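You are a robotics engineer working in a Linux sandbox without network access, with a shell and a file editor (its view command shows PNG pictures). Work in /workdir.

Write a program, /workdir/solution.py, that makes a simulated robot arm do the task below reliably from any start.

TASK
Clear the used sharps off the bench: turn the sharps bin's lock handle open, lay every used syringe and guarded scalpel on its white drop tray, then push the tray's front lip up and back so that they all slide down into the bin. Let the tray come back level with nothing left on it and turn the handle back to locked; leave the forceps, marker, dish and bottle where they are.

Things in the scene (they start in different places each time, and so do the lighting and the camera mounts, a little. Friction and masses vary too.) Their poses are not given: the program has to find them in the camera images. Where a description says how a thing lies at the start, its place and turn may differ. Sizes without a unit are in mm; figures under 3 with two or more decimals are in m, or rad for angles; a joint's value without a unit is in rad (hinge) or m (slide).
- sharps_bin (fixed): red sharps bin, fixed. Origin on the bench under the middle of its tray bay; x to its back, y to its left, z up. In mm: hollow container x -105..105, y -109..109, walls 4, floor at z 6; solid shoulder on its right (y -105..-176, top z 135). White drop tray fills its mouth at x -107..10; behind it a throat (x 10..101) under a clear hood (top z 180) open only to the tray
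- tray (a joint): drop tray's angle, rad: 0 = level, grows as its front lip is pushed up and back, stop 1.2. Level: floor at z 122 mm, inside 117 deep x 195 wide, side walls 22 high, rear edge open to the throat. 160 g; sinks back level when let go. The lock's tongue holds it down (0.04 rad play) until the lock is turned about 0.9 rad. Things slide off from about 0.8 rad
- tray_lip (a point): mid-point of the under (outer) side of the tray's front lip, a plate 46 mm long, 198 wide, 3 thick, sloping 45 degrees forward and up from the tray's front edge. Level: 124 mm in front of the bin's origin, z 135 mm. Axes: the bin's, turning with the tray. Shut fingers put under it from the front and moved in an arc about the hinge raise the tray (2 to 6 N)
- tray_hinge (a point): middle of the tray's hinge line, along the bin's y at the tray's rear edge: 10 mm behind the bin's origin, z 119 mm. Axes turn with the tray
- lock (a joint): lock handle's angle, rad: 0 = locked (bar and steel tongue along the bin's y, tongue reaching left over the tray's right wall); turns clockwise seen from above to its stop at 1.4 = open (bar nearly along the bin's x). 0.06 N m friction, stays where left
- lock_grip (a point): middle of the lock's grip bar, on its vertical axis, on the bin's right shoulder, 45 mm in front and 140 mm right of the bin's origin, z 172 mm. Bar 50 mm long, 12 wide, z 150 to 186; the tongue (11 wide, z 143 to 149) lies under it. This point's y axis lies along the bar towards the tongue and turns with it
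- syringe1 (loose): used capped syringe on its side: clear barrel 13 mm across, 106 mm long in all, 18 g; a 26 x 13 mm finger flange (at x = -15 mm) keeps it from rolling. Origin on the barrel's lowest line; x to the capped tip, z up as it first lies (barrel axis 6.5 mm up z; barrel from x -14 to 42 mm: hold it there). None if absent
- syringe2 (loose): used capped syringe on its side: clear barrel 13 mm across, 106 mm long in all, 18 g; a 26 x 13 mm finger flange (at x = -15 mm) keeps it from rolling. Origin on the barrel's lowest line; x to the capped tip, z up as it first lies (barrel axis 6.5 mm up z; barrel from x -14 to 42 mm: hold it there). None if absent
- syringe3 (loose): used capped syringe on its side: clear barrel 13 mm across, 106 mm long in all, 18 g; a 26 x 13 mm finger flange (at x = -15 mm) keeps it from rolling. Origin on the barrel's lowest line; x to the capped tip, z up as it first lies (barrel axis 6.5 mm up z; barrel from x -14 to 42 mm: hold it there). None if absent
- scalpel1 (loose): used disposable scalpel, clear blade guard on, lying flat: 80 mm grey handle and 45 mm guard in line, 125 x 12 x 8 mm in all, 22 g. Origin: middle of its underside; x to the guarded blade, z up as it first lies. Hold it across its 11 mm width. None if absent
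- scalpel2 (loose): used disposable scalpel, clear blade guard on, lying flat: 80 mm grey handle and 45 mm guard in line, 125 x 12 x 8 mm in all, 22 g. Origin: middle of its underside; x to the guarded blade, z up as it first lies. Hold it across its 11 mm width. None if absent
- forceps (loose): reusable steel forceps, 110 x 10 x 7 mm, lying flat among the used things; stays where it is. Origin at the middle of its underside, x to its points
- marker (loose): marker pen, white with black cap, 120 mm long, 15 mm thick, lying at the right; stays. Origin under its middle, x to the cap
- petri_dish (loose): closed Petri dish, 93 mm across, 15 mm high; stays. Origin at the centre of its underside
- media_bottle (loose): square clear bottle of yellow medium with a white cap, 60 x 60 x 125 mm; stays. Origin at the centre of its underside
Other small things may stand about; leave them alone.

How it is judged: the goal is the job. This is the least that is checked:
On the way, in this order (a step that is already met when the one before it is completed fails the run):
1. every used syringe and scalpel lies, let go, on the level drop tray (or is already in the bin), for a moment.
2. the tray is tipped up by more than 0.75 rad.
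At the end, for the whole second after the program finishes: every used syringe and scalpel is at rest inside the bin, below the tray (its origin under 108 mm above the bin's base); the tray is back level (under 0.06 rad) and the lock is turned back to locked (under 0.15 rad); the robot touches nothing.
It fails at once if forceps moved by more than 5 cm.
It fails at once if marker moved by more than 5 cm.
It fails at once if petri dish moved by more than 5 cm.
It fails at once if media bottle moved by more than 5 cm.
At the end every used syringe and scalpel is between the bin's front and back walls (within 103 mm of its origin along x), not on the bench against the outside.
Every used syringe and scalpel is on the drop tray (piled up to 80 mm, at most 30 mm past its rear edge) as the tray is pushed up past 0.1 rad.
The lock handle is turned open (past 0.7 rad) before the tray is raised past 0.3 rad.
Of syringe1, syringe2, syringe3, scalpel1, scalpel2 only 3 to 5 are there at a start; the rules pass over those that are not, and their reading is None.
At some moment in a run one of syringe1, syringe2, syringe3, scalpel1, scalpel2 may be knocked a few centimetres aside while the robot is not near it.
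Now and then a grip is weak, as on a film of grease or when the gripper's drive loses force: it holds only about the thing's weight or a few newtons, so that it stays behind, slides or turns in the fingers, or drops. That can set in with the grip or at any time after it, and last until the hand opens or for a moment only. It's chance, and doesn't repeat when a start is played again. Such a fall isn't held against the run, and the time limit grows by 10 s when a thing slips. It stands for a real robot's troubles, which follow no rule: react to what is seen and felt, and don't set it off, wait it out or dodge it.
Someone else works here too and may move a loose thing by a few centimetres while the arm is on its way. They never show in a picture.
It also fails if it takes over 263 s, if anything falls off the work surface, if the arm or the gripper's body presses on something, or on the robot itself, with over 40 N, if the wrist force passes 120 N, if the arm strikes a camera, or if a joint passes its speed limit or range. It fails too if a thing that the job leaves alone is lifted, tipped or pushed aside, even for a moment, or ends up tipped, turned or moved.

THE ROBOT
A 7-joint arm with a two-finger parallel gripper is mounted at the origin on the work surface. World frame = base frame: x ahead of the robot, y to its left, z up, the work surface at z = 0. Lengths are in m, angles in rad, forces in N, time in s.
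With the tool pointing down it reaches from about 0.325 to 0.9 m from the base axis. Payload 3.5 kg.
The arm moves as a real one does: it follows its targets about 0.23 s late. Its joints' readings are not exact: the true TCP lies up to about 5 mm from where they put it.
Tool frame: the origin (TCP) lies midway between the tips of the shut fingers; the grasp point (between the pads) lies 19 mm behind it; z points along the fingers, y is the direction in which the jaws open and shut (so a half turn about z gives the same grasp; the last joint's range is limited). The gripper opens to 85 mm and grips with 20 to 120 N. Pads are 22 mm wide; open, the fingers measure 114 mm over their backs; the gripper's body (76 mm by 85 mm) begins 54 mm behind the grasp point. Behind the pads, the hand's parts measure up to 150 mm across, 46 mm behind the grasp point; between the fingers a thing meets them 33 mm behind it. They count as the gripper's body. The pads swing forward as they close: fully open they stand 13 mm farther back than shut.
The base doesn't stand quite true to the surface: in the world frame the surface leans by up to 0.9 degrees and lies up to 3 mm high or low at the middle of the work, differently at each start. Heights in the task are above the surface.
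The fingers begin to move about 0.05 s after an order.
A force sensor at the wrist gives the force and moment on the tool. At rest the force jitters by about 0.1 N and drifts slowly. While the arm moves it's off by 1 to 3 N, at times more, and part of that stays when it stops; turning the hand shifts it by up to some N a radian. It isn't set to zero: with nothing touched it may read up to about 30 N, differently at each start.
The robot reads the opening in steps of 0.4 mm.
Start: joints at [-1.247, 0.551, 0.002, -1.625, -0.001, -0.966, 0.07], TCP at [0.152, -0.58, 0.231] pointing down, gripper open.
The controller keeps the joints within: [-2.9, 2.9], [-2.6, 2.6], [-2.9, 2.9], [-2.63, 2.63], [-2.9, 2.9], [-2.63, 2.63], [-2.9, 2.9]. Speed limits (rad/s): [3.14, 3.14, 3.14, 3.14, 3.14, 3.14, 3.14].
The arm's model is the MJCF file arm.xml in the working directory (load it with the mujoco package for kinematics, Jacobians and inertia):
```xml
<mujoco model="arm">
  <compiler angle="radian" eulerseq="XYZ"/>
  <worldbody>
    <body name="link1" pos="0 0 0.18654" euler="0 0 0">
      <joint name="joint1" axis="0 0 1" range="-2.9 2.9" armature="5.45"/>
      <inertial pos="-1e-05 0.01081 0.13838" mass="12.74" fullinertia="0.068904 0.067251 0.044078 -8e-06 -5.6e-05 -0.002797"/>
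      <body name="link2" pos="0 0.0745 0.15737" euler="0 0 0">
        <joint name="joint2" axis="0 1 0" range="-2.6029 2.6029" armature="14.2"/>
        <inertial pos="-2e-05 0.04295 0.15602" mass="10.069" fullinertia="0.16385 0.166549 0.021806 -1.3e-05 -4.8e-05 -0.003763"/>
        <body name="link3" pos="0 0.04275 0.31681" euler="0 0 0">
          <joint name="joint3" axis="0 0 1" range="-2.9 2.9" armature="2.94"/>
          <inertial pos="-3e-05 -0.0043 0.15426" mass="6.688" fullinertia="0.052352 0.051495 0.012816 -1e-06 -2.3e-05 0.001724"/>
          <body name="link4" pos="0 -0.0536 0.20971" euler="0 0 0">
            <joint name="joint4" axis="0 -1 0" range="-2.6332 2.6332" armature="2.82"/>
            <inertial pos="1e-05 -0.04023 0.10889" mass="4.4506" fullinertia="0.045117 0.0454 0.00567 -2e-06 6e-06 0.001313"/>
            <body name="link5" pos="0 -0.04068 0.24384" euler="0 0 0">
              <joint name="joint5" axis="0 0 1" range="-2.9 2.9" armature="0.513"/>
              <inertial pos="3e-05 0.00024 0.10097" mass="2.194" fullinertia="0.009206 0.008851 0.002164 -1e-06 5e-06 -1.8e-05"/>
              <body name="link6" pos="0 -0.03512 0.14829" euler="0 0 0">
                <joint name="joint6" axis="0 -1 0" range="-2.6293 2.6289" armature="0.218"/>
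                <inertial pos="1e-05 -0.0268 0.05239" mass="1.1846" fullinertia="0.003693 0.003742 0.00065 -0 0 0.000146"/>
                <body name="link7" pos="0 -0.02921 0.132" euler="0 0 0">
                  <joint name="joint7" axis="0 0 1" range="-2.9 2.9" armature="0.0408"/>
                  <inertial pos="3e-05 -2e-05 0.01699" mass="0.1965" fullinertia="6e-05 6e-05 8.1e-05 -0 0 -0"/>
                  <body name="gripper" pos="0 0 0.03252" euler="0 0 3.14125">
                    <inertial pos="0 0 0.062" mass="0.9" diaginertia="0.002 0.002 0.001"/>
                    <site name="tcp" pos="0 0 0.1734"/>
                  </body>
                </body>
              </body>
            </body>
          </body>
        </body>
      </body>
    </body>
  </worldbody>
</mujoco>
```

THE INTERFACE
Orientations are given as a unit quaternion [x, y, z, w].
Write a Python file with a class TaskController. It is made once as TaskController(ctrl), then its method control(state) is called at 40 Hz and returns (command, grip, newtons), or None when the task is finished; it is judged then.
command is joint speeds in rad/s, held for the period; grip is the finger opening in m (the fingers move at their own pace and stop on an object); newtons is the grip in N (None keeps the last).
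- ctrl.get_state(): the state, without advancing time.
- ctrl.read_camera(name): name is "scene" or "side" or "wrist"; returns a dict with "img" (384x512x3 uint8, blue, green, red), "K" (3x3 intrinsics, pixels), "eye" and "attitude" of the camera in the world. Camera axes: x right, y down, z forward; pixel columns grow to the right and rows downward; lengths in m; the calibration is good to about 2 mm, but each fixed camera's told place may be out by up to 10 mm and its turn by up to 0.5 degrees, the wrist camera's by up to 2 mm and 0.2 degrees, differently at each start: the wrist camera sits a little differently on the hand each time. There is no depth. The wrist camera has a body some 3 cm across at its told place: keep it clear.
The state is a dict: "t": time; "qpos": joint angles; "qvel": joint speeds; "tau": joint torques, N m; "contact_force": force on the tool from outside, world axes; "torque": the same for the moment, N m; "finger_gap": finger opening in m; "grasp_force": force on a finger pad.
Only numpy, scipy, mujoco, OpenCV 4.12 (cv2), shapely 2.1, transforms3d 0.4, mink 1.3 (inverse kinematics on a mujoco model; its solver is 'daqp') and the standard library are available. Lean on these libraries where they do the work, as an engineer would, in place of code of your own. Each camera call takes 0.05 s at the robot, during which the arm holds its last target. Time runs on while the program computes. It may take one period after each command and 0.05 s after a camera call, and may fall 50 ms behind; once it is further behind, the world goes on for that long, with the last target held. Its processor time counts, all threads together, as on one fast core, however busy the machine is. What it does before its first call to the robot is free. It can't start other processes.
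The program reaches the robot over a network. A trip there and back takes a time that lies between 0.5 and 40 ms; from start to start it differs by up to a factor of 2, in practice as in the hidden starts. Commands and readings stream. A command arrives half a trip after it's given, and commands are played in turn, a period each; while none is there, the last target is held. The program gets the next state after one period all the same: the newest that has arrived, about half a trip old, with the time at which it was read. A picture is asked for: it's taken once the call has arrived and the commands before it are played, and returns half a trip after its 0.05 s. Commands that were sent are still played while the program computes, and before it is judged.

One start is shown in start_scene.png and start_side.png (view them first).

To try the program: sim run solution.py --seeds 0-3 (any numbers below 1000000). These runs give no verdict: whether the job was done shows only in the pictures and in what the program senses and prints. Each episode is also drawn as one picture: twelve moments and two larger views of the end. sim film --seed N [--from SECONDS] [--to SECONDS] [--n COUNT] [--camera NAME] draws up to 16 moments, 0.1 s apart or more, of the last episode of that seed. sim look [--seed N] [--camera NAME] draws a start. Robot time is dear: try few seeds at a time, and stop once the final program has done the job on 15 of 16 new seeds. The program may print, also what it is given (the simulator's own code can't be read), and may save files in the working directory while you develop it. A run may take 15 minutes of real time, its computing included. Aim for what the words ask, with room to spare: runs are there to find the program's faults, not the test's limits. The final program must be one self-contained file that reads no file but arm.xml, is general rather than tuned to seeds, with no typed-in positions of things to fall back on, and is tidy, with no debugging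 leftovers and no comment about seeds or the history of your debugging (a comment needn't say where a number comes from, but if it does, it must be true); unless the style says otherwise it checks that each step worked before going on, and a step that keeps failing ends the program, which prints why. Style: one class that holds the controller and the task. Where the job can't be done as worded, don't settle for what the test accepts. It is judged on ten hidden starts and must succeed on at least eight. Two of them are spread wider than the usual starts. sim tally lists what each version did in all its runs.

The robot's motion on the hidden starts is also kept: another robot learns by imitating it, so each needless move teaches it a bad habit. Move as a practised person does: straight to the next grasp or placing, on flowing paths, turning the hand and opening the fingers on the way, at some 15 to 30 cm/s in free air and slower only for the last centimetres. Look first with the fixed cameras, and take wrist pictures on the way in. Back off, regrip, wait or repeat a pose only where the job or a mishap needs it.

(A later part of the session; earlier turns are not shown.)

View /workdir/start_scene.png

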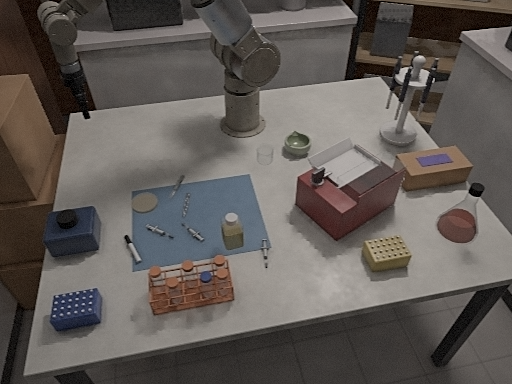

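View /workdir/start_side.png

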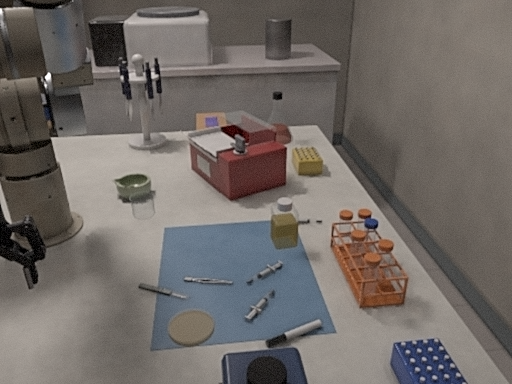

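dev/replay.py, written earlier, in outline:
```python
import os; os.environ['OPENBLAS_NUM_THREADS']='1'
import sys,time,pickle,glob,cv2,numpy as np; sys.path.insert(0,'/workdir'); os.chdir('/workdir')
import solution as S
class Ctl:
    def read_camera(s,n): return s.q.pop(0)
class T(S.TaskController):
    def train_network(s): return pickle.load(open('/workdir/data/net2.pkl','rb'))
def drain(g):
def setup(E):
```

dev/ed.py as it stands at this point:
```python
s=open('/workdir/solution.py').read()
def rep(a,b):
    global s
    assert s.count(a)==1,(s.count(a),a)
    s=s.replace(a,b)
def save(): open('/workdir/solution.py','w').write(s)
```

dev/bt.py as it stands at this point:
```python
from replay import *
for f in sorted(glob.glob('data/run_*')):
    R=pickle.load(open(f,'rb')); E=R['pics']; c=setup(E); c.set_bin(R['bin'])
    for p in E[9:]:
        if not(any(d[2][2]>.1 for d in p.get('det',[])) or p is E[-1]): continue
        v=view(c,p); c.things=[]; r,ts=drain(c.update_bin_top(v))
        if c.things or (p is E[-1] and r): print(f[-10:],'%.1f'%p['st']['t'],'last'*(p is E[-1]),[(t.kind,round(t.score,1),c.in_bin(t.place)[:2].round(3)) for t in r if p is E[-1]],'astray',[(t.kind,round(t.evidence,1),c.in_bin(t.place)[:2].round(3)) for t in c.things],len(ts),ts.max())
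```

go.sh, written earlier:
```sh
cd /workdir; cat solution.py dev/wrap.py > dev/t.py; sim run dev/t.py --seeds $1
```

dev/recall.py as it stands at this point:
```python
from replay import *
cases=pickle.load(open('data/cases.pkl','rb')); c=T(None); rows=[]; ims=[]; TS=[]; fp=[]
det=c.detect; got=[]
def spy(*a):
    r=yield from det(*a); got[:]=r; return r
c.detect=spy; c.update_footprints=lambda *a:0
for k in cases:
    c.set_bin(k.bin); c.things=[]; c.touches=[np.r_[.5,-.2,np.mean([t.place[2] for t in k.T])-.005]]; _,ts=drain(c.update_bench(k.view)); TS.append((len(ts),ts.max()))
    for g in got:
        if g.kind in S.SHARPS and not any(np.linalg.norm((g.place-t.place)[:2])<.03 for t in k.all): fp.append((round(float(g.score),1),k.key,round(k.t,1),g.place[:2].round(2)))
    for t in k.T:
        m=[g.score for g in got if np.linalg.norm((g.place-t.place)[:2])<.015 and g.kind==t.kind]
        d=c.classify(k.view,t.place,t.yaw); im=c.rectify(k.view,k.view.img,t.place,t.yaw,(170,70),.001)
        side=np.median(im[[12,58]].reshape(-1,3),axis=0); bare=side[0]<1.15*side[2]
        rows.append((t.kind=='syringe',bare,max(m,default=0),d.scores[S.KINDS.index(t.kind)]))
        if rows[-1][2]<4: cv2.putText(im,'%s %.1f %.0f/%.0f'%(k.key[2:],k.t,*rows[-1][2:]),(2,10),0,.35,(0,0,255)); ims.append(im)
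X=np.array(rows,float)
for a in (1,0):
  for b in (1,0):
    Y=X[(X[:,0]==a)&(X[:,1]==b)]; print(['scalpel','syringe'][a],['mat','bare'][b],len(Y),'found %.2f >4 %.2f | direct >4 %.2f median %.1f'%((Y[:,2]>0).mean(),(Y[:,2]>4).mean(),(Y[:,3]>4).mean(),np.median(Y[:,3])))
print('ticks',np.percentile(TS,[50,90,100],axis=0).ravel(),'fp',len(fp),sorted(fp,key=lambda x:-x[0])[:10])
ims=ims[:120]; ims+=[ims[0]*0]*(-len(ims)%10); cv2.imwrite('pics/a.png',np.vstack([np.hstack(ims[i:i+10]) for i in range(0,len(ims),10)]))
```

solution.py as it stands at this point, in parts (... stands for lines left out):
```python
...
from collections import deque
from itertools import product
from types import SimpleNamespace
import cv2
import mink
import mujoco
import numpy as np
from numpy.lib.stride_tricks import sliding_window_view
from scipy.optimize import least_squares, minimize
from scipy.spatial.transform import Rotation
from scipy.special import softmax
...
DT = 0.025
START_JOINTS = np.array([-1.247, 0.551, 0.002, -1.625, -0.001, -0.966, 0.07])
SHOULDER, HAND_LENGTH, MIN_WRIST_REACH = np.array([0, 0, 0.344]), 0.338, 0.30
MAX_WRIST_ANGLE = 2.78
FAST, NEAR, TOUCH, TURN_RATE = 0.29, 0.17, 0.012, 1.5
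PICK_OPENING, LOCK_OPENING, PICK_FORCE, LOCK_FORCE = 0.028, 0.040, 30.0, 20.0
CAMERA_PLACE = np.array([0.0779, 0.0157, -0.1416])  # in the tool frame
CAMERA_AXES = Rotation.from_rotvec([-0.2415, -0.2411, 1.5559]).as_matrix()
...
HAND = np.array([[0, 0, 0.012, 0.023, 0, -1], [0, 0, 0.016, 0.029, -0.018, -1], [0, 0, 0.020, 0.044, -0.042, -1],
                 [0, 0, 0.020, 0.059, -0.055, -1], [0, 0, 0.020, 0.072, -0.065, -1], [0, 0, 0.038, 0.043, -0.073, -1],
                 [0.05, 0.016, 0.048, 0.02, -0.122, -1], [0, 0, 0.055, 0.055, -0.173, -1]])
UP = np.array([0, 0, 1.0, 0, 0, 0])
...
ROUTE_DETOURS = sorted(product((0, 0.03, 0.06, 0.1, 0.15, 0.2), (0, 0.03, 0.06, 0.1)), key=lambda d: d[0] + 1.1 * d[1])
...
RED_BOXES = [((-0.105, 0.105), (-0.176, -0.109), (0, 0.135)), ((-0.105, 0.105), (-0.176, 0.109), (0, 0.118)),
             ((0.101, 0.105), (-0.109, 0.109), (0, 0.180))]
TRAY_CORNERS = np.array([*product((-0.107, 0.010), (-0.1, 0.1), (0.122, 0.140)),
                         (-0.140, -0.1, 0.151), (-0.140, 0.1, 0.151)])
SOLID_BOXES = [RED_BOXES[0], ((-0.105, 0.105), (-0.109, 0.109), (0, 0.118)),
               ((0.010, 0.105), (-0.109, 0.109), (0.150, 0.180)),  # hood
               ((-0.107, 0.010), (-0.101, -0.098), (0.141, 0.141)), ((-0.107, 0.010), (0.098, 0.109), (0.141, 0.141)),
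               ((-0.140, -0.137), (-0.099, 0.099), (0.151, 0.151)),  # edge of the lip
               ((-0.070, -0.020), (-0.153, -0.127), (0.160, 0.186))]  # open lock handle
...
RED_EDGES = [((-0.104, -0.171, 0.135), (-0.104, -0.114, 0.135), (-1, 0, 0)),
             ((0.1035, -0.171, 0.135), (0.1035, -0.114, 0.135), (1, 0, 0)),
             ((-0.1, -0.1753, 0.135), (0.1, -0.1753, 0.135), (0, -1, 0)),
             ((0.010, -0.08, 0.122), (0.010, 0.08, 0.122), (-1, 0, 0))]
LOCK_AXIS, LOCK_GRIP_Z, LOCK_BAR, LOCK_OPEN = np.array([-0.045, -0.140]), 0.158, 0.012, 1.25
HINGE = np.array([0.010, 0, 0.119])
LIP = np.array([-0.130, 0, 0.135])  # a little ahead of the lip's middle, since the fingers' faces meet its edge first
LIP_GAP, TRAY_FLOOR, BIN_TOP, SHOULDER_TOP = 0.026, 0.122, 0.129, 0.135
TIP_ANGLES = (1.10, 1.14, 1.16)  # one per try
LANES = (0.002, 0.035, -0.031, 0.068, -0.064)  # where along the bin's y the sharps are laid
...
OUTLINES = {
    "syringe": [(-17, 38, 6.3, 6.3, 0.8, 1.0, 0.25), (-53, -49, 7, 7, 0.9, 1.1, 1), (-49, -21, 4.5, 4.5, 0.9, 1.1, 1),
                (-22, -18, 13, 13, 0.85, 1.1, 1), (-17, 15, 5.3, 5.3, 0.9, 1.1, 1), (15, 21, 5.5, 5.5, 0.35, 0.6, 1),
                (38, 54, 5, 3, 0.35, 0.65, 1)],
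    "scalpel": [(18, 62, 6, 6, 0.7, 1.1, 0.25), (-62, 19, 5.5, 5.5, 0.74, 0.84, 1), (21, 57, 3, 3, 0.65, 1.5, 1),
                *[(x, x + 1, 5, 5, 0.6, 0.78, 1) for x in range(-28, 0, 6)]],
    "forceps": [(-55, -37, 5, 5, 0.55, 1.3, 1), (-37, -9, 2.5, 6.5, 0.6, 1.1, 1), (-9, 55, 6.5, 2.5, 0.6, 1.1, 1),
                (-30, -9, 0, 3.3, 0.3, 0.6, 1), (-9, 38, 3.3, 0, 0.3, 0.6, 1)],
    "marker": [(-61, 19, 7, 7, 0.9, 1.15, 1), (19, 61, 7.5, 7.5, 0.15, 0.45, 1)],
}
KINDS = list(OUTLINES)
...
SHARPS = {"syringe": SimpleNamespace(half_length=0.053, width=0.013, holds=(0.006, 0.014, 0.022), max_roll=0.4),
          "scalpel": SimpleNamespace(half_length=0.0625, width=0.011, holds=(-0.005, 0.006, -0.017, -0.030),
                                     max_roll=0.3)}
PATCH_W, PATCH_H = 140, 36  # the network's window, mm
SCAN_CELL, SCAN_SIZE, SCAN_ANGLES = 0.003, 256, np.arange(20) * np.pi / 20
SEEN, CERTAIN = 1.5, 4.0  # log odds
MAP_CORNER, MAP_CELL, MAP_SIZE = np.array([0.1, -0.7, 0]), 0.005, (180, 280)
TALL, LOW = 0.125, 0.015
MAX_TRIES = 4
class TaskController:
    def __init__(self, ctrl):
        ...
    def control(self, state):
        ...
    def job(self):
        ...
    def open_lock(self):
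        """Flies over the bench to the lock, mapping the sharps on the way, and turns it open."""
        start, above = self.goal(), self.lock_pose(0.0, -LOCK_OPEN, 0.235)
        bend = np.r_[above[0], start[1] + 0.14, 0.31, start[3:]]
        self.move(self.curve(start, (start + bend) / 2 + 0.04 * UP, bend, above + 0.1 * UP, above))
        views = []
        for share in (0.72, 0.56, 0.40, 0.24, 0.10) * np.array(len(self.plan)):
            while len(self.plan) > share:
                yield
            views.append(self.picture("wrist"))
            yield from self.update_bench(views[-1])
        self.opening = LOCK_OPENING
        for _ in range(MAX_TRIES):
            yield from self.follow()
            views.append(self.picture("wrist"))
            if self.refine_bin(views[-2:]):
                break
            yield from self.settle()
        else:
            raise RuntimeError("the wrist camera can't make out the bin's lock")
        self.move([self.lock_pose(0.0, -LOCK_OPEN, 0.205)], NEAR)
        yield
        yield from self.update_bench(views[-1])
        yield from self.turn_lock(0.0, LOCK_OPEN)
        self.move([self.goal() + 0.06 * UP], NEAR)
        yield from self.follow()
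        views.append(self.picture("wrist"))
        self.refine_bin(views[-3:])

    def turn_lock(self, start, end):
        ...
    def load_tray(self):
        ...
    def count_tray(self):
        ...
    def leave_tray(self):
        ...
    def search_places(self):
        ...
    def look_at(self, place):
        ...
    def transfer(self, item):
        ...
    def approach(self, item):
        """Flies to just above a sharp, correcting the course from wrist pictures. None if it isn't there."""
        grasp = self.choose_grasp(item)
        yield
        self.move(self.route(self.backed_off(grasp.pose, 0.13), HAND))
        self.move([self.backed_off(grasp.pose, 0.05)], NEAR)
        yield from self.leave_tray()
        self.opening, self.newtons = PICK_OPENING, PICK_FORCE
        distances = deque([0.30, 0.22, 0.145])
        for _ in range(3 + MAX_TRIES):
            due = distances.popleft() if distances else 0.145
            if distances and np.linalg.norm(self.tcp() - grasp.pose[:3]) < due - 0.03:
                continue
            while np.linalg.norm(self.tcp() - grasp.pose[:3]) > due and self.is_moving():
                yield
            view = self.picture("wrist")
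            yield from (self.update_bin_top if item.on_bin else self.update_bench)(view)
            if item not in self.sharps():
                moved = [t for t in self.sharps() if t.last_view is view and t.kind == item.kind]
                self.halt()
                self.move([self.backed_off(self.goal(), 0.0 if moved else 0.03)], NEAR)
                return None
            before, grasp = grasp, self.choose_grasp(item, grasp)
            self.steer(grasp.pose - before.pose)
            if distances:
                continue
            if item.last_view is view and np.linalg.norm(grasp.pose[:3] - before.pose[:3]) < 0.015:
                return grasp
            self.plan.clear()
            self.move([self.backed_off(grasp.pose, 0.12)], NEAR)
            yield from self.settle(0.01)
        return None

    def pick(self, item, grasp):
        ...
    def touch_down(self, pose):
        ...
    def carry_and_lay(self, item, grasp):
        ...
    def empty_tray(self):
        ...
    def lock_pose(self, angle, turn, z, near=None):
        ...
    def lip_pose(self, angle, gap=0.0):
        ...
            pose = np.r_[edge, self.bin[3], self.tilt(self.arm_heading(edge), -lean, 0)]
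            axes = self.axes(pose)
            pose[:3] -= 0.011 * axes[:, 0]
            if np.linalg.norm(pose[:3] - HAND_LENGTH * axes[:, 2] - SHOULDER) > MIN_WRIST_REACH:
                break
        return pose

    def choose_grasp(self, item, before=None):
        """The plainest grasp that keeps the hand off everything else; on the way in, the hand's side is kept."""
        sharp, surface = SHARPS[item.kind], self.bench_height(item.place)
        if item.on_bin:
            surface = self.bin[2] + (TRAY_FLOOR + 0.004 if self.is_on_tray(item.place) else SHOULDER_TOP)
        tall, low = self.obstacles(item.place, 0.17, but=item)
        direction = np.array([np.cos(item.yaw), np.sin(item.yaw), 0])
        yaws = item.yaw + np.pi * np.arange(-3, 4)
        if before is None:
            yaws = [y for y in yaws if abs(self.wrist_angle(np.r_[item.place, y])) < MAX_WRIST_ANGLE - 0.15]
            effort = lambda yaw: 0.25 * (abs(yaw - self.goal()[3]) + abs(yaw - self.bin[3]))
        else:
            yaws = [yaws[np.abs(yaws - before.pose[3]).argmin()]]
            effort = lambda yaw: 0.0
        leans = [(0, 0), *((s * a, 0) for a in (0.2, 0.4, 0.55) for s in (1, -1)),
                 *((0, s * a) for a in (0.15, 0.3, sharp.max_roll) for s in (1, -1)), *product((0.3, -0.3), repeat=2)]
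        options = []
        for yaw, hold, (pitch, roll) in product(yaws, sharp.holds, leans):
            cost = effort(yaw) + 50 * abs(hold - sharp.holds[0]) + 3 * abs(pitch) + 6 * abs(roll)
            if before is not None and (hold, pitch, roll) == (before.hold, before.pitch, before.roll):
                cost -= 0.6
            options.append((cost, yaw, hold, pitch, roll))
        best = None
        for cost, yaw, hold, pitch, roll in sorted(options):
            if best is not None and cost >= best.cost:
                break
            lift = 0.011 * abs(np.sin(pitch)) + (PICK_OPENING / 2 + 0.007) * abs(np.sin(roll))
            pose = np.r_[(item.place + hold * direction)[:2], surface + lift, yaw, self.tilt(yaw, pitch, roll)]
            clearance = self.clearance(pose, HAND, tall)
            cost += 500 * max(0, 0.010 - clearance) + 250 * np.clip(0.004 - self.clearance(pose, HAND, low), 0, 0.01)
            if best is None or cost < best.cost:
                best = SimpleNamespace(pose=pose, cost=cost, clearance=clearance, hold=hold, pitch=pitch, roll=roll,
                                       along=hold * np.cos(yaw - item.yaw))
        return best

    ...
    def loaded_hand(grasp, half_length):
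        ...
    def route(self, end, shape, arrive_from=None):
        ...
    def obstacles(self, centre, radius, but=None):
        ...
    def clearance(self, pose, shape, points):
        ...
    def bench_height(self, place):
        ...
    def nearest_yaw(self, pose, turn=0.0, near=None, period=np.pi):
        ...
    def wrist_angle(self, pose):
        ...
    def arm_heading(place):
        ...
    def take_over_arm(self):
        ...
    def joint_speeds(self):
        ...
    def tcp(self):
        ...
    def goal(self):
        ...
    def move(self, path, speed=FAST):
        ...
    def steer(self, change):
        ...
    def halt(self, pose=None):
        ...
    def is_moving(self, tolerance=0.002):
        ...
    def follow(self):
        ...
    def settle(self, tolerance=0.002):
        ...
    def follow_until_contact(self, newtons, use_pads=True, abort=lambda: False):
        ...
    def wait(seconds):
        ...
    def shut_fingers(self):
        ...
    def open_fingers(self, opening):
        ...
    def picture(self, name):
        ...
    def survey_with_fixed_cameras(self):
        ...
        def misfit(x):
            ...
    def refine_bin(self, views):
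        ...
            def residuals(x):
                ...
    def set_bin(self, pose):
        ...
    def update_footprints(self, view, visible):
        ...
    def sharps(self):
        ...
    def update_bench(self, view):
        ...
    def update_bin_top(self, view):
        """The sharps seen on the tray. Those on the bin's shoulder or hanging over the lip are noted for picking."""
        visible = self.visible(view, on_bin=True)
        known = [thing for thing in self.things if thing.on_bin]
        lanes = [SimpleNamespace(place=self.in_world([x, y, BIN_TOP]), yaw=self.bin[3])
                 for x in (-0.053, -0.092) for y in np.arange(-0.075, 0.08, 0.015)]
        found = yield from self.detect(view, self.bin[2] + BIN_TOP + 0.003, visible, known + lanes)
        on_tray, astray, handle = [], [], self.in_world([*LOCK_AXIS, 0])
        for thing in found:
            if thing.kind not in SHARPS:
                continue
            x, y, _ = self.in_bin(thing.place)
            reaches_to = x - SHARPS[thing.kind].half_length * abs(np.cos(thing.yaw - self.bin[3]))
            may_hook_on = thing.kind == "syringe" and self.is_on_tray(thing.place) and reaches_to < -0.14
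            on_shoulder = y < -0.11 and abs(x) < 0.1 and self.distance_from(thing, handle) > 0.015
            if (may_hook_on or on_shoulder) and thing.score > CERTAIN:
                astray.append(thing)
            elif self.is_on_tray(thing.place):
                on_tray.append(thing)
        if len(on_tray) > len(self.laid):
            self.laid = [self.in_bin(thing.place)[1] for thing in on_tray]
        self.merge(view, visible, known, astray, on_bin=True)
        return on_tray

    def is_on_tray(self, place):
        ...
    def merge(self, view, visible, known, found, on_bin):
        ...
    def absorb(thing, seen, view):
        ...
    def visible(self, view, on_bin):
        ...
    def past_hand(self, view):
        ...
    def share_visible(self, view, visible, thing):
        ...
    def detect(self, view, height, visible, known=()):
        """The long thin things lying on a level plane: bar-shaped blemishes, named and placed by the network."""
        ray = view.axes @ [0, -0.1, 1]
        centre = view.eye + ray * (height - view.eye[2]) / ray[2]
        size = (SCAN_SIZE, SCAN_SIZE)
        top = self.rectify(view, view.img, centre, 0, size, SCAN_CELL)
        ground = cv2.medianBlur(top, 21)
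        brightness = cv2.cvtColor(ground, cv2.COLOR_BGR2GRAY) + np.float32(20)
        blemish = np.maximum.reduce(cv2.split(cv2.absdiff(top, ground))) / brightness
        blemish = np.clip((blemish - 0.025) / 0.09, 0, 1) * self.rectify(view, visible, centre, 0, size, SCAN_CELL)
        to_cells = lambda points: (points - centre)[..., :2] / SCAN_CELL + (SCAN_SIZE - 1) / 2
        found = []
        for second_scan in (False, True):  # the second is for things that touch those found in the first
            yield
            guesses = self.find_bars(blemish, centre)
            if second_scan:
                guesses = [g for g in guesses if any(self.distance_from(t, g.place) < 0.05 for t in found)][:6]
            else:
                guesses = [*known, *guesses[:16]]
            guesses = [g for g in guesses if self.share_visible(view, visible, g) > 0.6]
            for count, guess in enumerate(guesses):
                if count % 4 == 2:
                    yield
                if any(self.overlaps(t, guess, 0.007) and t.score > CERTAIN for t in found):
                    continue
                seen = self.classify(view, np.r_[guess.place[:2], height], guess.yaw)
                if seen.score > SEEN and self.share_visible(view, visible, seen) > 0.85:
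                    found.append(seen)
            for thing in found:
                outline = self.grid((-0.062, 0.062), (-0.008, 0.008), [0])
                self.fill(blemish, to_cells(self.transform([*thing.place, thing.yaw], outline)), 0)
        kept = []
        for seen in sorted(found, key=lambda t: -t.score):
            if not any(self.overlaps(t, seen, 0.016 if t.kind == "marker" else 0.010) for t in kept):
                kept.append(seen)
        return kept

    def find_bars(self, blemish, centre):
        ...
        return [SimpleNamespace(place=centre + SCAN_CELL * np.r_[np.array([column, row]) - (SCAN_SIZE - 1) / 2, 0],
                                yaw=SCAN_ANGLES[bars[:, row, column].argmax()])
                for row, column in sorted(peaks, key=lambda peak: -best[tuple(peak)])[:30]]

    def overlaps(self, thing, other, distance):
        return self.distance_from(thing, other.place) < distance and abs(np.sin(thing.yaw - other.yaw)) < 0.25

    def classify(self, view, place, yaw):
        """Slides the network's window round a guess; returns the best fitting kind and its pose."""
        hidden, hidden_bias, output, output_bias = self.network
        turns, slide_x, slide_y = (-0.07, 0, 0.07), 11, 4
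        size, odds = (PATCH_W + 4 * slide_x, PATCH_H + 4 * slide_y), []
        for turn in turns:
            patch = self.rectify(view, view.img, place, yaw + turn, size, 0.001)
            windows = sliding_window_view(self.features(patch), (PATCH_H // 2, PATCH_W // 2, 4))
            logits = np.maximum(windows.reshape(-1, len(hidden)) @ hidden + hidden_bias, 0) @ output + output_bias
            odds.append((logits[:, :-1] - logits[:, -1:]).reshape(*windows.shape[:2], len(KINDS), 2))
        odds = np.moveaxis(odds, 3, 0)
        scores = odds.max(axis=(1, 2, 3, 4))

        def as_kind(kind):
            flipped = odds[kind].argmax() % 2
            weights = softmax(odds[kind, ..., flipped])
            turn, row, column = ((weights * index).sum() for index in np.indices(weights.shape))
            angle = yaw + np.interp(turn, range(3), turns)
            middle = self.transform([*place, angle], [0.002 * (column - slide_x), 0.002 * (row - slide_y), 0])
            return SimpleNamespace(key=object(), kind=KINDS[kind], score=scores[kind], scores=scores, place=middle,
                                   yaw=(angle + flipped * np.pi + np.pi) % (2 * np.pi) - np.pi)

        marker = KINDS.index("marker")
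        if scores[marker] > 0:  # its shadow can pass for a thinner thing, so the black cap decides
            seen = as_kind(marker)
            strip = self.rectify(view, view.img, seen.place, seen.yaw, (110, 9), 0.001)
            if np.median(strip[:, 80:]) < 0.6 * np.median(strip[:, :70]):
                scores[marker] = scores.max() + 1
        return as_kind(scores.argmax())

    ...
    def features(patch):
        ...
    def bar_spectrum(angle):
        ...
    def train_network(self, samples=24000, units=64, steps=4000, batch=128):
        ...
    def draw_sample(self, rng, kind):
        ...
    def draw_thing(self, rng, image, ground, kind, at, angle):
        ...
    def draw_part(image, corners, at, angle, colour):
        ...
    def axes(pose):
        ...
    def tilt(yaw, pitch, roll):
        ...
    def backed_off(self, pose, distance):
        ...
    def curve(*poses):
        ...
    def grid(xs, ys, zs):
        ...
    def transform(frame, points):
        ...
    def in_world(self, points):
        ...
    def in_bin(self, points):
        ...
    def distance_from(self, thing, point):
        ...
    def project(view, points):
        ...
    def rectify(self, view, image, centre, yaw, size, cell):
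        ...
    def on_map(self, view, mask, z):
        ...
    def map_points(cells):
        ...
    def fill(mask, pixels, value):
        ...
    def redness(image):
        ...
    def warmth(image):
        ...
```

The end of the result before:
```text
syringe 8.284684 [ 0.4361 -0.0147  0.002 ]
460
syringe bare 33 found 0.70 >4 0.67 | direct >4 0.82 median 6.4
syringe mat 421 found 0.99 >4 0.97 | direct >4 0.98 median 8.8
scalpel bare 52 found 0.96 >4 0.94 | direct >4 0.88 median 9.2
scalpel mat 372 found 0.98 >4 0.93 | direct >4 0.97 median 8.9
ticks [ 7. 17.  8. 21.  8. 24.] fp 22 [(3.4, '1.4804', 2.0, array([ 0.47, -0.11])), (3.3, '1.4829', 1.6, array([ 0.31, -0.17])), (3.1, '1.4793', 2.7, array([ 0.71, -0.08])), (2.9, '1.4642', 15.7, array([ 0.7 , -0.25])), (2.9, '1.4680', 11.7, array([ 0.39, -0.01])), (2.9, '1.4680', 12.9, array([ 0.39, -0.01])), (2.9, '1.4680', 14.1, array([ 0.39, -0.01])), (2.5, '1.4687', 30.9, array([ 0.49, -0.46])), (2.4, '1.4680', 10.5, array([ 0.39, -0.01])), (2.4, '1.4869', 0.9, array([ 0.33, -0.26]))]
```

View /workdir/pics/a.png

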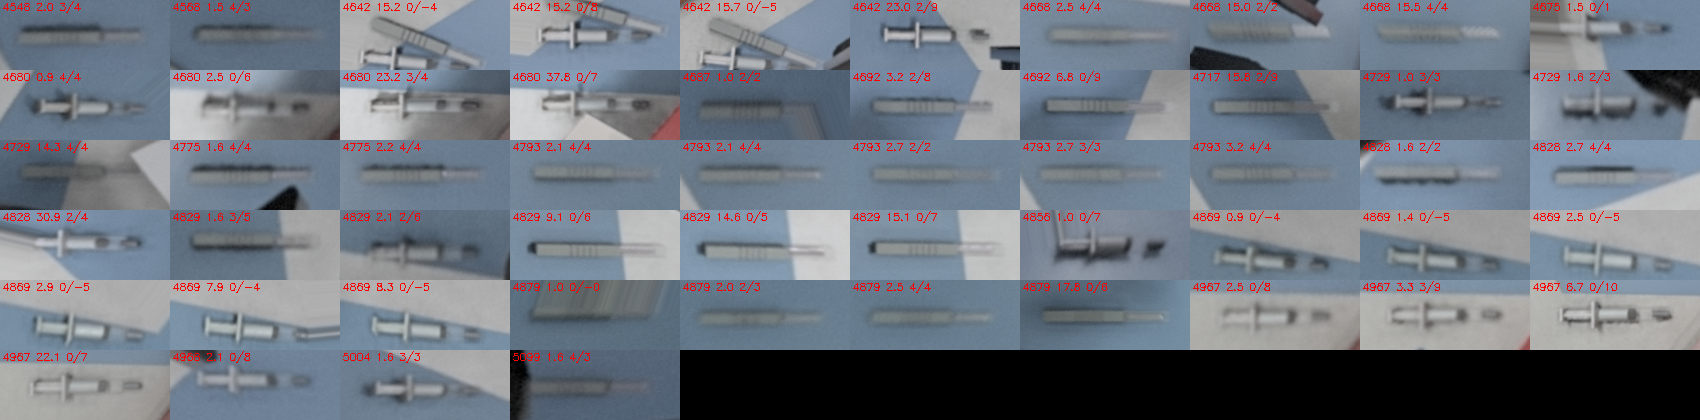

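```bash
cd /workdir/dev; cat > prop.py <<'E'
from replay import *
cases=pickle.load(open('data/cases.pkl','rb')); c=T(None)
def med(top,lo=.025,w=.09,k=21):
    g=cv2.medianBlur(top,k); b=cv2.cvtColor(g,cv2.COLOR_BGR2GRAY)+np.float32(20)
    return np.clip((np.maximum.reduce(cv2.split(cv2.absdiff(top,g)))/b-lo)/w,0,1)
def mor(top,lo,w,k):
    K=cv2.getStructuringElement(cv2.MORPH_ELLIPSE,(k,k)); hi=cv2.morphologyEx(top,cv2.MORPH_CLOSE,K); low=cv2.morphologyEx(top,cv2.MORPH_OPEN,K)
    b=cv2.cvtColor(hi,cv2.COLOR_BGR2GRAY)+np.float32(20)
    return np.clip((np.maximum.reduce(cv2.split(hi-low))/b-lo)/w,0,1)
V={'med':med,'med.015':lambda t:med(t,.015,.06),'med11':lambda t:med(t,.012,.05,13)}
for k in (7,9):
  for lo,w in((.03,.09),(.03,.05),(.05,.1)): V['mor%d %.2f %.2f'%(k,lo,w)]=lambda t,k=k,lo=lo,w=w:mor(t,lo,w,k)
V['avg']=lambda t:(med(t)+mor(t,.03,.07,7))/2
V['max']=lambda t:np.maximum(med(t),mor(t,.03,.07,7))
res={n:[] for n in V}; show=[]
for k in cases:
    c.set_bin(k.bin); v=k.view; vis=c.visible(v,False)
    b,_,r=cv2.split(cv2.blur(v.img,(3,3)).astype(np.float32)); vis&=1-cv2.morphologyEx(((r-b)/(r+b+20)>.15).astype(np.uint8),cv2.MORPH_CLOSE,np.ones((11,11)))
    ray=v.axes@[0,-.1,1]; ce=v.eye+ray*(.005-v.eye[2])/ray[2]; top=c.rectify(v,v.img,ce,0,(256,256),.003); M=c.rectify(v,vis,ce,0,(256,256),.003); row=[top]
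    for n,f in V.items():
        B=(f(top)*M).astype(np.float32); G=c.find_bars(B,ce)[:16]; row.append(cv2.cvtColor((B*255).astype(np.uint8),8))
        for t in k.T:
            im=c.rectify(v,v.img,t.place,t.yaw,(170,70),.001); side=np.median(im[[12,58]].reshape(-1,3),axis=0)
            ok=[i for i,g in enumerate(G) if (np.abs(c.transform([0,0,0,-t.yaw],g.place-t.place)[:2])<[.024,.008]).all() and abs(np.sin(g.yaw-t.yaw))<.13]
            near=[i for i,g in enumerate(G) if (np.abs(c.transform([0,0,0,-t.yaw],g.place-t.place)[:2])<[.04,.011]).all() and abs(np.sin(g.yaw-t.yaw))<.2]
            res[n].append((t.kind=='syringe',side[0]<1.15*side[2],bool(ok),bool(near),len(G)))
    if k.key in('1.4967','1.4680') and round(k.t,1) in(2.5,3.3,6.7,22.1,37.8): show.append(np.hstack([row[i] for i in(0,1,3,4,5,7,10)]))
for n,X in res.items():
    X=np.array(X,float); print('%-16s'%n,[X[(X[:,0]==a)&(X[:,1]==b)][:,2:4].mean(0).round(2) for a in(1,0) for b in(1,0)],X[:,4].mean().round(1))
cv2.imwrite('pics/a.png',np.vstack(show))
E
python prop.py
```

View /workdir/pics/a.png

```text
med              [array([0.67, 0.73]), array([0.97, 1.  ]), array([0.85, 0.88]), array([0.97, 0.99])] 15.1
med.015          [array([0.61, 0.7 ]), array([0.95, 1.  ]), array([0.81, 0.87]), array([0.98, 1.  ])] 15.7
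med11            [array([0.67, 0.7 ]), array([0.96, 1.  ]), array([0.85, 0.88]), array([0.99, 1.  ])] 15.1
mor7 0.03 0.09   [array([0.79, 0.85]), array([0.99, 0.99]), array([0.81, 0.88]), array([1., 1.])] 11.0
mor7 0.03 0.05   [array([0.76, 0.79]), array([0.98, 0.99]), array([0.81, 0.88]), array([0.99, 1.  ])] 13.1
mor7 0.05 0.10   [array([0.82, 0.82]), array([0.99, 1.  ]), array([0.81, 0.88]), array([0.99, 1.  ])] 9.5
mor9 0.03 0.09   [array([0.76, 0.82]), array([0.98, 0.99]), array([0.81, 0.88]), array([0.99, 1.  ])] 12.5
mor9 0.03 0.05   [array([0.7 , 0.76]), array([0.92, 0.99]), array([0.79, 0.88]), array([0.99, 1.  ])] 14.2
mor9 0.05 0.10   [array([0.79, 0.85]), array([0.98, 0.99]), array([0.81, 0.88]), array([0.99, 1.  ])] 11.2
avg              [array([0.7 , 0.79]), array([0.99, 1.  ]), array([0.85, 0.88]), array([1., 1.])] 13.3
max              [array([0.73, 0.82]), array([0.99, 1.  ]), array([0.81, 0.88]), array([0.99, 1.  ])] 15.2
```

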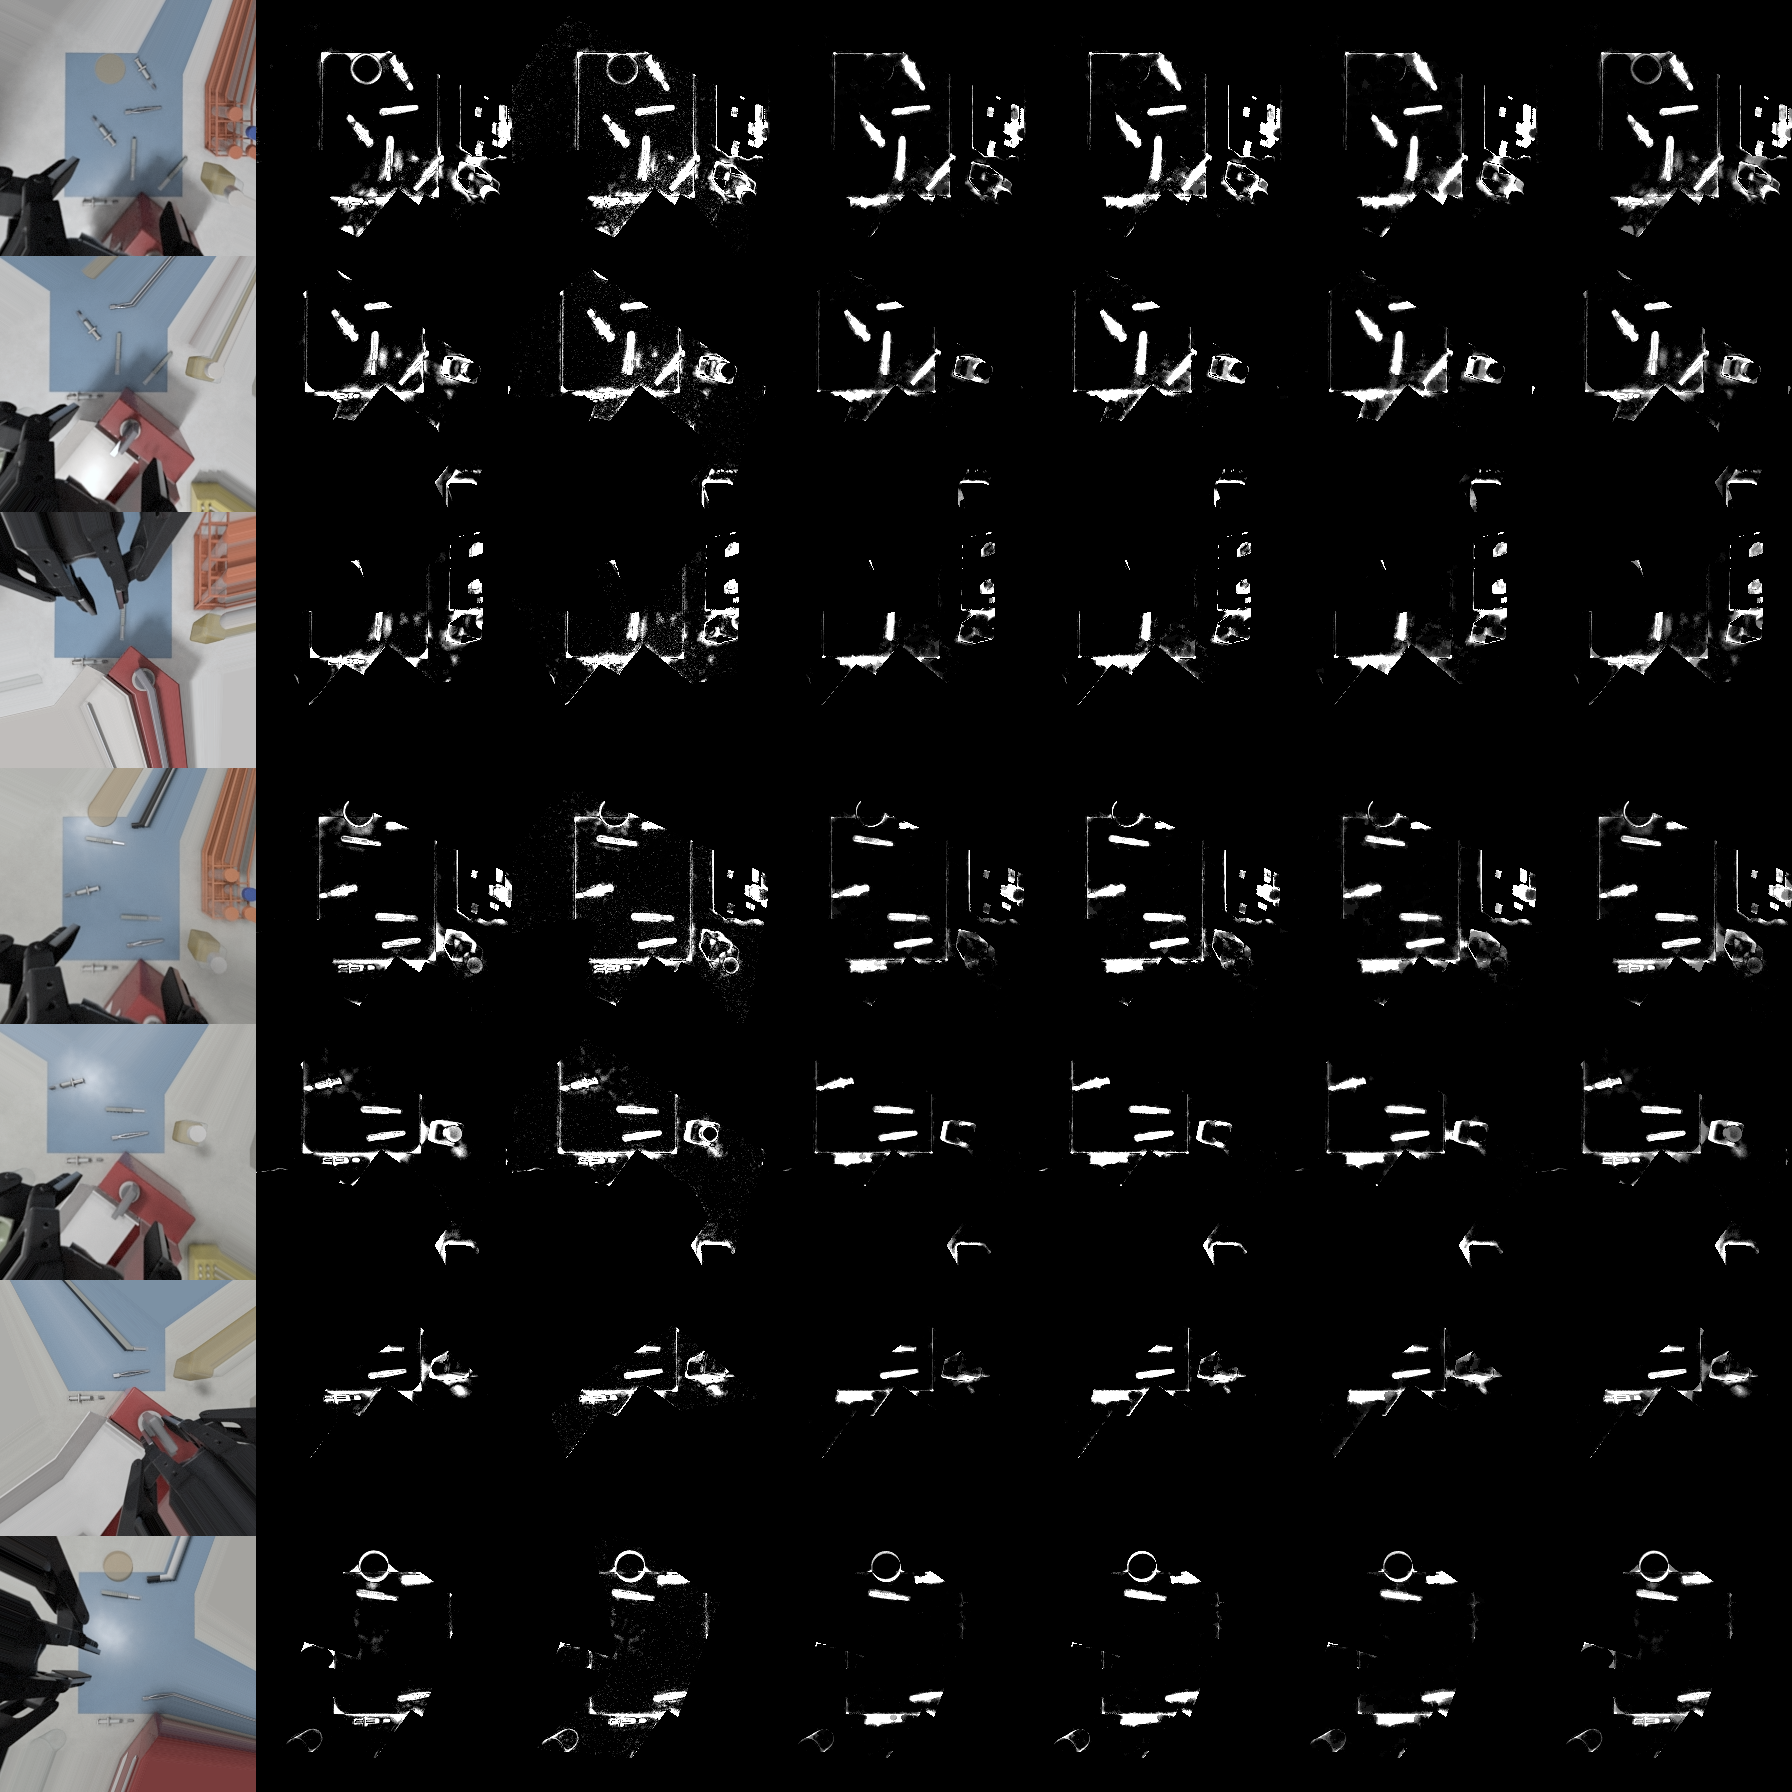

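```bash
cd /workdir/dev; cp ../solution.py v7.py; cat > e4.py <<'E'
from ed import *
a=s.index('        ground = cv2.medianBlur(top, 21)'); b=s.index('        to_cells = ')
rep(s[a:b],'''        disc = cv2.getStructuringElement(cv2.MORPH_ELLIPSE, (7, 7))
        upper, lower = (cv2.morphologyEx(top, operation, disc) for operation in (cv2.MORPH_CLOSE, cv2.MORPH_OPEN))
        brightness = cv2.cvtColor(upper, cv2.COLOR_BGR2GRAY) + np.float32(20)
        blemish = np.maximum.reduce(cv2.split(upper - lower)) / brightness  # thin things show, plain edges don't
        blemish = np.clip((blemish - 0.035) / 0.09, 0, 1) * self.rectify(view, visible, centre, 0, size, SCAN_CELL)
''')
rep('''            if second_scan:
                guesses = [g for g in guesses if any(self.distance_from(t, g.place) < 0.05 for t in found)][:6]
            else:
                guesses = [*known, *guesses[:16]]
            guesses = [g for g in guesses if self.share_visible(view, visible, g) > 0.6]
            for count, guess in enumerate(guesses):
                if count % 4 == 2:
                    yield
                if any(self.overlaps(t, guess, 0.007) and t.score > CERTAIN for t in found):
                    continue
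                seen = self.classify(view, np.r_[guess.place[:2], height], guess.yaw)
                if seen.score > SEEN''','''            if second_scan:
                guesses = [(g, 4) for g in guesses if any(self.distance_from(t, g.place) < 0.05 for t in found)][:6]
            else:
                guesses = [(g, 4) for g in known] + [(g, 7) for g in guesses[:16]]
            guesses = [(g, leeway) for g, leeway in guesses if self.share_visible(view, visible, g) > 0.6]
            for count, (guess, leeway) in enumerate(guesses):
                if count % 4 == 2:
                    yield
                if any(self.overlaps(t, guess, 0.007) and t.score > CERTAIN for t in found):
                    continue
                seen = self.classify(view, np.r_[guess.place[:2], height], guess.yaw, [0], 15, leeway)
                if seen.score > -CERTAIN:
                    seen = self.classify(view, seen.place, seen.yaw, [-0.07, 0, 0.07], 7, 2)
                if seen.score > SEEN''')
rep('''    def classify(self, view, place, yaw):
        """Slides the network's window round a guess; returns the best fitting kind and its pose."""
        hidden, hidden_bias, output, output_bias = self.network
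        turns, slide_x, slide_y = (-0.07, 0, 0.07), 11, 4
''','''    def classify(self, view, place, yaw, turns, slide_x, slide_y):
        """Turns the network's window and slides it in steps of 2 mm round a guess; the best fitting kind and pose."""
        hidden, hidden_bias, output, output_bias = self.network
''')
rep('np.interp(turn, range(3), turns)','np.interp(turn, range(len(turns)), turns)')
save()
E
python e4.py; sed -i 's/c.classify(k.view,t.place,t.yaw)/c.classify(k.view,t.place,t.yaw,[-.07,0,.07],11,4)/' recall.py; python recall.py;  python touch.py | tail -3; python bt.py
```

View /workdir/pics/a.png

```text
syringe bare 33 found 0.82 >4 0.82 | direct >4 0.82 median 6.4
syringe mat 421 found 0.99 >4 0.98 | direct >4 0.98 median 8.8
scalpel bare 52 found 0.98 >4 0.96 | direct >4 0.88 median 9.2
scalpel mat 372 found 1.00 >4 0.96 | direct >4 0.97 median 8.9
ticks [ 5. 21.  7. 25.  8. 29.] fp 11 [(3.6, '1.4729', 1.6, array([ 0.53, -0.59])), (3.3, '1.4804', 2.0, array([ 0.47, -0.11])), (2.6, '1.4775', 8.4, array([ 0.61, -0.05])), (2.4, '1.4687', 8.5, array([ 0.81, -0.13])), (2.1, '1.4692', 6.8, array([0.49, 0.02])), (2.0, '1.4675', 9.4, array([ 0.74, -0.25])), (2.0, '1.5099', 3.5, array([ 0.78, -0.04])), (1.9, '1.4675', 1.0, array([ 0.57, -0.58])), (1.7, '1.4548', 0.9, array([ 0.31, -0.25])), (1.7, '1.4642', 7.7, array([ 0.54, -0.03]))]
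beside 34 moved >1.5 0.94 >4 0.94 | other >1.5 1.00 | false 0.06
tee 30 moved >1.5 1.00 >4 0.97 | other >1.5 1.00 | false 0.03
cross 29 moved >1.5 0.97 >4 0.90 | other >1.5 0.93 | false 0.03
1.4692.pkl 30.9  [] astray [('scalpel', np.float32(4.1), array([ 0.044, -0.172]))] 9 18.0
1.4729.pkl 30.9  [] astray [('syringe', np.float32(6.4), array([-0.103, -0.032]))] 13 17.0
1.4729.pkl 31.4  [] astray [('syringe', np.float32(6.3), array([-0.103, -0.033]))] 12 24.0
1.4842.pkl 48.4  [] astray [('scalpel', np.float32(4.2), array([ 0.037, -0.132]))] 10 23.0
1.4856.pkl 42.3  [] astray [('syringe', np.float32(5.7), array([-0.102, -0.003]))] 13 23.0
1.4856.pkl 43.8  [] astray [('syringe', np.float32(7.9), array([-0.099, -0.015]))] 12 17.0
1.4856.pkl 49.0  [] astray [('syringe', np.float32(5.3), array([-0.098,  0.003]))] 11 17.0
1.4856.pkl 50.4  [] astray [('syringe', np.float32(4.2), array([-0.104, -0.006]))] 13 18.0
1.4856.pkl 51.9  [] astray [('syringe', np.float32(6.2), array([-0.097, -0.014]))] 11 18.0
```

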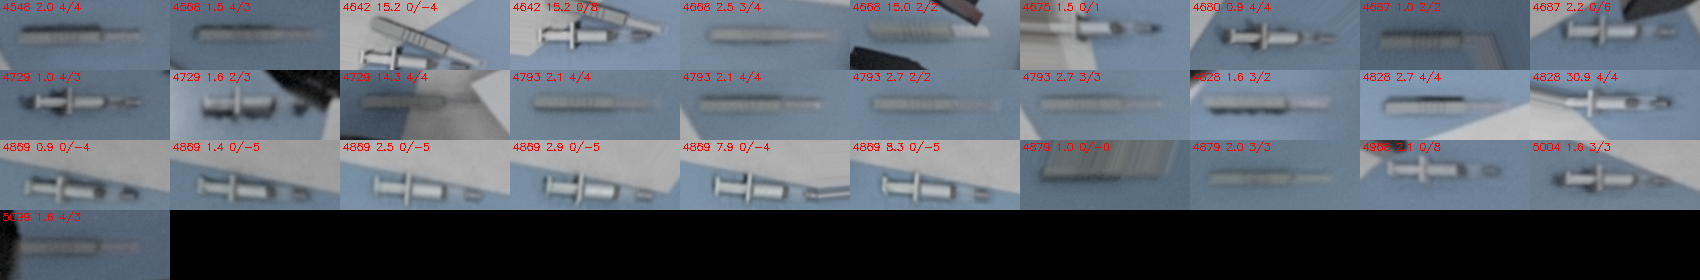

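```bash
cd /workdir/dev; cat > e5.py <<'E'
from ed import *
rep('if count % 4 == 2:','if count % 3 == 1:')
rep('''            if (may_hook_on or on_shoulder) and thing.score > CERTAIN:
''','''            if may_hook_on and thing.score > CERTAIN or on_shoulder and self.lost_at and thing.score > 1.5 * CERTAIN:
''')
rep('''        views.append(self.picture("wrist"))
        self.refine_bin(views[-3:])
''','''        views.append(self.picture("wrist"))
        self.refine_bin(views[-3:])
        self.move([self.goal() + 0.025 * UP], NEAR)
        yield
        yield from self.update_bench(views[-1])
''')
rep('self.move(self.route(self.backed_off(grasp.pose, 0.13), HAND))','self.move(self.route(self.viewing_pose(grasp, 0.13), HAND))')
rep('''        for _ in range(3 + MAX_TRIES):
            due =''','''        for _ in range(len(distances) + 2):
            due =''')
rep('''            self.move([self.backed_off(grasp.pose, 0.12)], NEAR)
            yield from self.settle(0.01)
        return None
''','''            self.move([self.viewing_pose(grasp, 0.15)], NEAR)
            yield from self.settle(0.01)
        return None
''')
rep('''    def choose_grasp(self''','''    def viewing_pose(self, grasp, distance):
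        """Short of a grasp, and far enough back that leaning fingers don't hide the sharp from the camera."""
        pose = self.backed_off(grasp.pose, distance)
        pose[:3] -= 0.07 * max(-grasp.pitch, 0) * self.axes(pose)[:, 0]
        return pose

    def choose_grasp(self''')
rep('''while np.linalg.norm(self.tcp() - grasp.pose[:3]) > due and self.is_moving():''','''while np.linalg.norm(self.tcp() - grasp.pose[:3]) > due and self.is_moving():''')
save()
E
python e5.py; python recall.py; python bt.py; cd ..; awk 'length>120' solution.py; sed -n '/def approach/,/def pick/p' solution.py; sh dev/go.sh 201-202 | cut -c1-250
```

```text
syringe bare 33 found 0.82 >4 0.82 | direct >4 0.82 median 6.4
syringe mat 421 found 0.99 >4 0.98 | direct >4 0.98 median 8.8
scalpel bare 52 found 0.98 >4 0.96 | direct >4 0.88 median 9.2
scalpel mat 372 found 1.00 >4 0.96 | direct >4 0.97 median 8.9
ticks [ 6.  15.   8.1 17.  10.  20. ] fp 11 [(3.6, '1.4729', 1.6, array([ 0.53, -0.59])), (3.3, '1.4804', 2.0, array([ 0.47, -0.11])), (2.6, '1.4775', 8.4, array([ 0.61, -0.05])), (2.4, '1.4687', 8.5, array([ 0.81, -0.13])), (2.1, '1.4692', 6.8, array([0.49, 0.02])), (2.0, '1.4675', 9.4, array([ 0.74, -0.25])), (2.0, '1.5099', 3.5, array([ 0.78, -0.04])), (1.9, '1.4675', 1.0, array([ 0.57, -0.58])), (1.7, '1.4548', 0.9, array([ 0.31, -0.25])), (1.7, '1.4642', 7.7, array([ 0.54, -0.03]))]
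1.4729.pkl 30.9  [] astray [('syringe', np.float32(6.4), array([-0.103, -0.032]))] 16 18.0
1.4729.pkl 31.4  [] astray [('syringe', np.float32(6.3), array([-0.103, -0.033]))] 16 20.0
1.4856.pkl 42.3  [] astray [('syringe', np.float32(5.7), array([-0.102, -0.003]))] 17 18.0
1.4856.pkl 43.8  [] astray [('syringe', np.float32(7.9), array([-0.099, -0.015]))] 16 15.0
1.4856.pkl 49.0  [] astray [('syringe', np.float32(5.3), array([-0.098,  0.003]))] 14 15.0
1.4856.pkl 50.4  [] astray [('syringe', np.float32(4.2), array([-0.104, -0.006]))] 17 18.0
1.4856.pkl 51.9  [] astray [('syringe', np.float32(6.2), array([-0.097, -0.014]))] 13 14.0
    def approach(self, item):
        """Flies to just above a sharp, correcting the course from wrist pictures. None if it isn't there."""
        grasp = self.choose_grasp(item)
        yield
        self.move(self.route(self.viewing_pose(grasp, 0.13), HAND))
        self.move([self.backed_off(grasp.pose, 0.05)], NEAR)
        yield from self.leave_tray()
        self.opening, self.newtons = PICK_OPENING, PICK_FORCE
        distances = deque([0.30, 0.22, 0.145])
        for _ in range(len(distances) + 2):
            due = distances.popleft() if distances else 0.145
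            if distances and np.linalg.norm(self.tcp() - grasp.pose[:3]) < due - 0.03:
                continue
            while np.linalg.norm(self.tcp() - grasp.pose[:3]) > due and self.is_moving():
                yield
            view = self.picture("wrist")
            yield from (self.update_bin_top if item.on_bin else self.update_bench)(view)
            if item not in self.sharps():
                moved = [t for t in self.sharps() if t.last_view is view and t.kind == item.kind]
                self.halt()
                self.move([self.backed_off(self.goal(), 0.0 if moved else 0.03)], NEAR)
                return None
            before, grasp = grasp, self.choose_grasp(item, grasp)
            self.steer(grasp.pose - before.pose)
            if distances:
                continue
            if item.last_view is view and np.linalg.norm(grasp.pose[:3] - before.pose[:3]) < 0.015:
                return grasp
            self.plan.clear()
            self.move([self.viewing_pose(grasp, 0.15)], NEAR)
            yield from self.settle(0.01)
        return None

    def pick(self, item, grasp):
seed 201: stopped at 263.01 s: out of time (263.01 s)
  peaks (forces smoothed over 0.04 s; joint_speed as a share of its limit): {'wrist_N': 12.08, 'joint_speed': 0.69}; upsets: ['scalpel1 knocked at 10.1 s']
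  printed:
    3.61 lock [ 0.5396  0.1583 -0.0046  0.629 ] sc(0.455,-0.395,0.16|42) ma(0.591,-0.449,3.03|21) sy(0.384,-0.243,2.90|42) sc(0.562,-0.166,0.05|28) sy(0.437,-0.015,-0.02|16) fo(0.575,-0.090,-0.14|23) sc(0.719,-0.139,-1.40|0)
    6.96 transfer syringe [ 0.4377 -0.0153  0.005 ] sc(0.455,-0.395,0.16|42) ma(0.591,-0.449,3.03|21) sy(0.384,-0.243,2.90|42) sc(0.562,-0.166,0.05|28) sy(0.438,-0.015,-0.02|26) fo(0.574,-0.089,-0.14|33) sc(0.719,-0.139,-1.40|0)
seed 202: stopped at 263.01 s: out of time (263.01 s)
  peaks (forces smoothed over 0.04 s; joint_speed as a share of its limit): {'wrist_N': 7.43, 'joint_speed': 0.69}; upsets: ['syringe1 knocked at 31.5 s']
  printed:
    3.60 lock [ 0.5261  0.1496 -0.0066  0.6746] sy(0.565,-0.406,1.00|28) fo(0.558,-0.297,-0.13|32) sy(0.440,-0.236,-2.22|48) ma(0.631,-0.487,3.01|16) sc(0.529,-0.151,1.62|41) sc(0.648,-0.107,2.29|30) sy(0.428,-0.020,-0.05|6)
    7.31 transfer syringe [ 0.4319 -0.0231  0.005 ] sy(0.565,-0.406,1.00|28) fo(0.558,-0.297,-0.13|32) sy(0.440,-0.236,-2.22|48) ma(0.631,-0.487,3.01|16) sc(0.529,-0.151,1.62|41) sc(0.649,-0.107,2.29|42) sy(0.432,-0.023,-0.04|14)
seed 201 drawn, picture: /workdir/pics/film_77_201.png
seed 202 drawn, picture: /workdir/pics/film_77_202.png
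2 run
```

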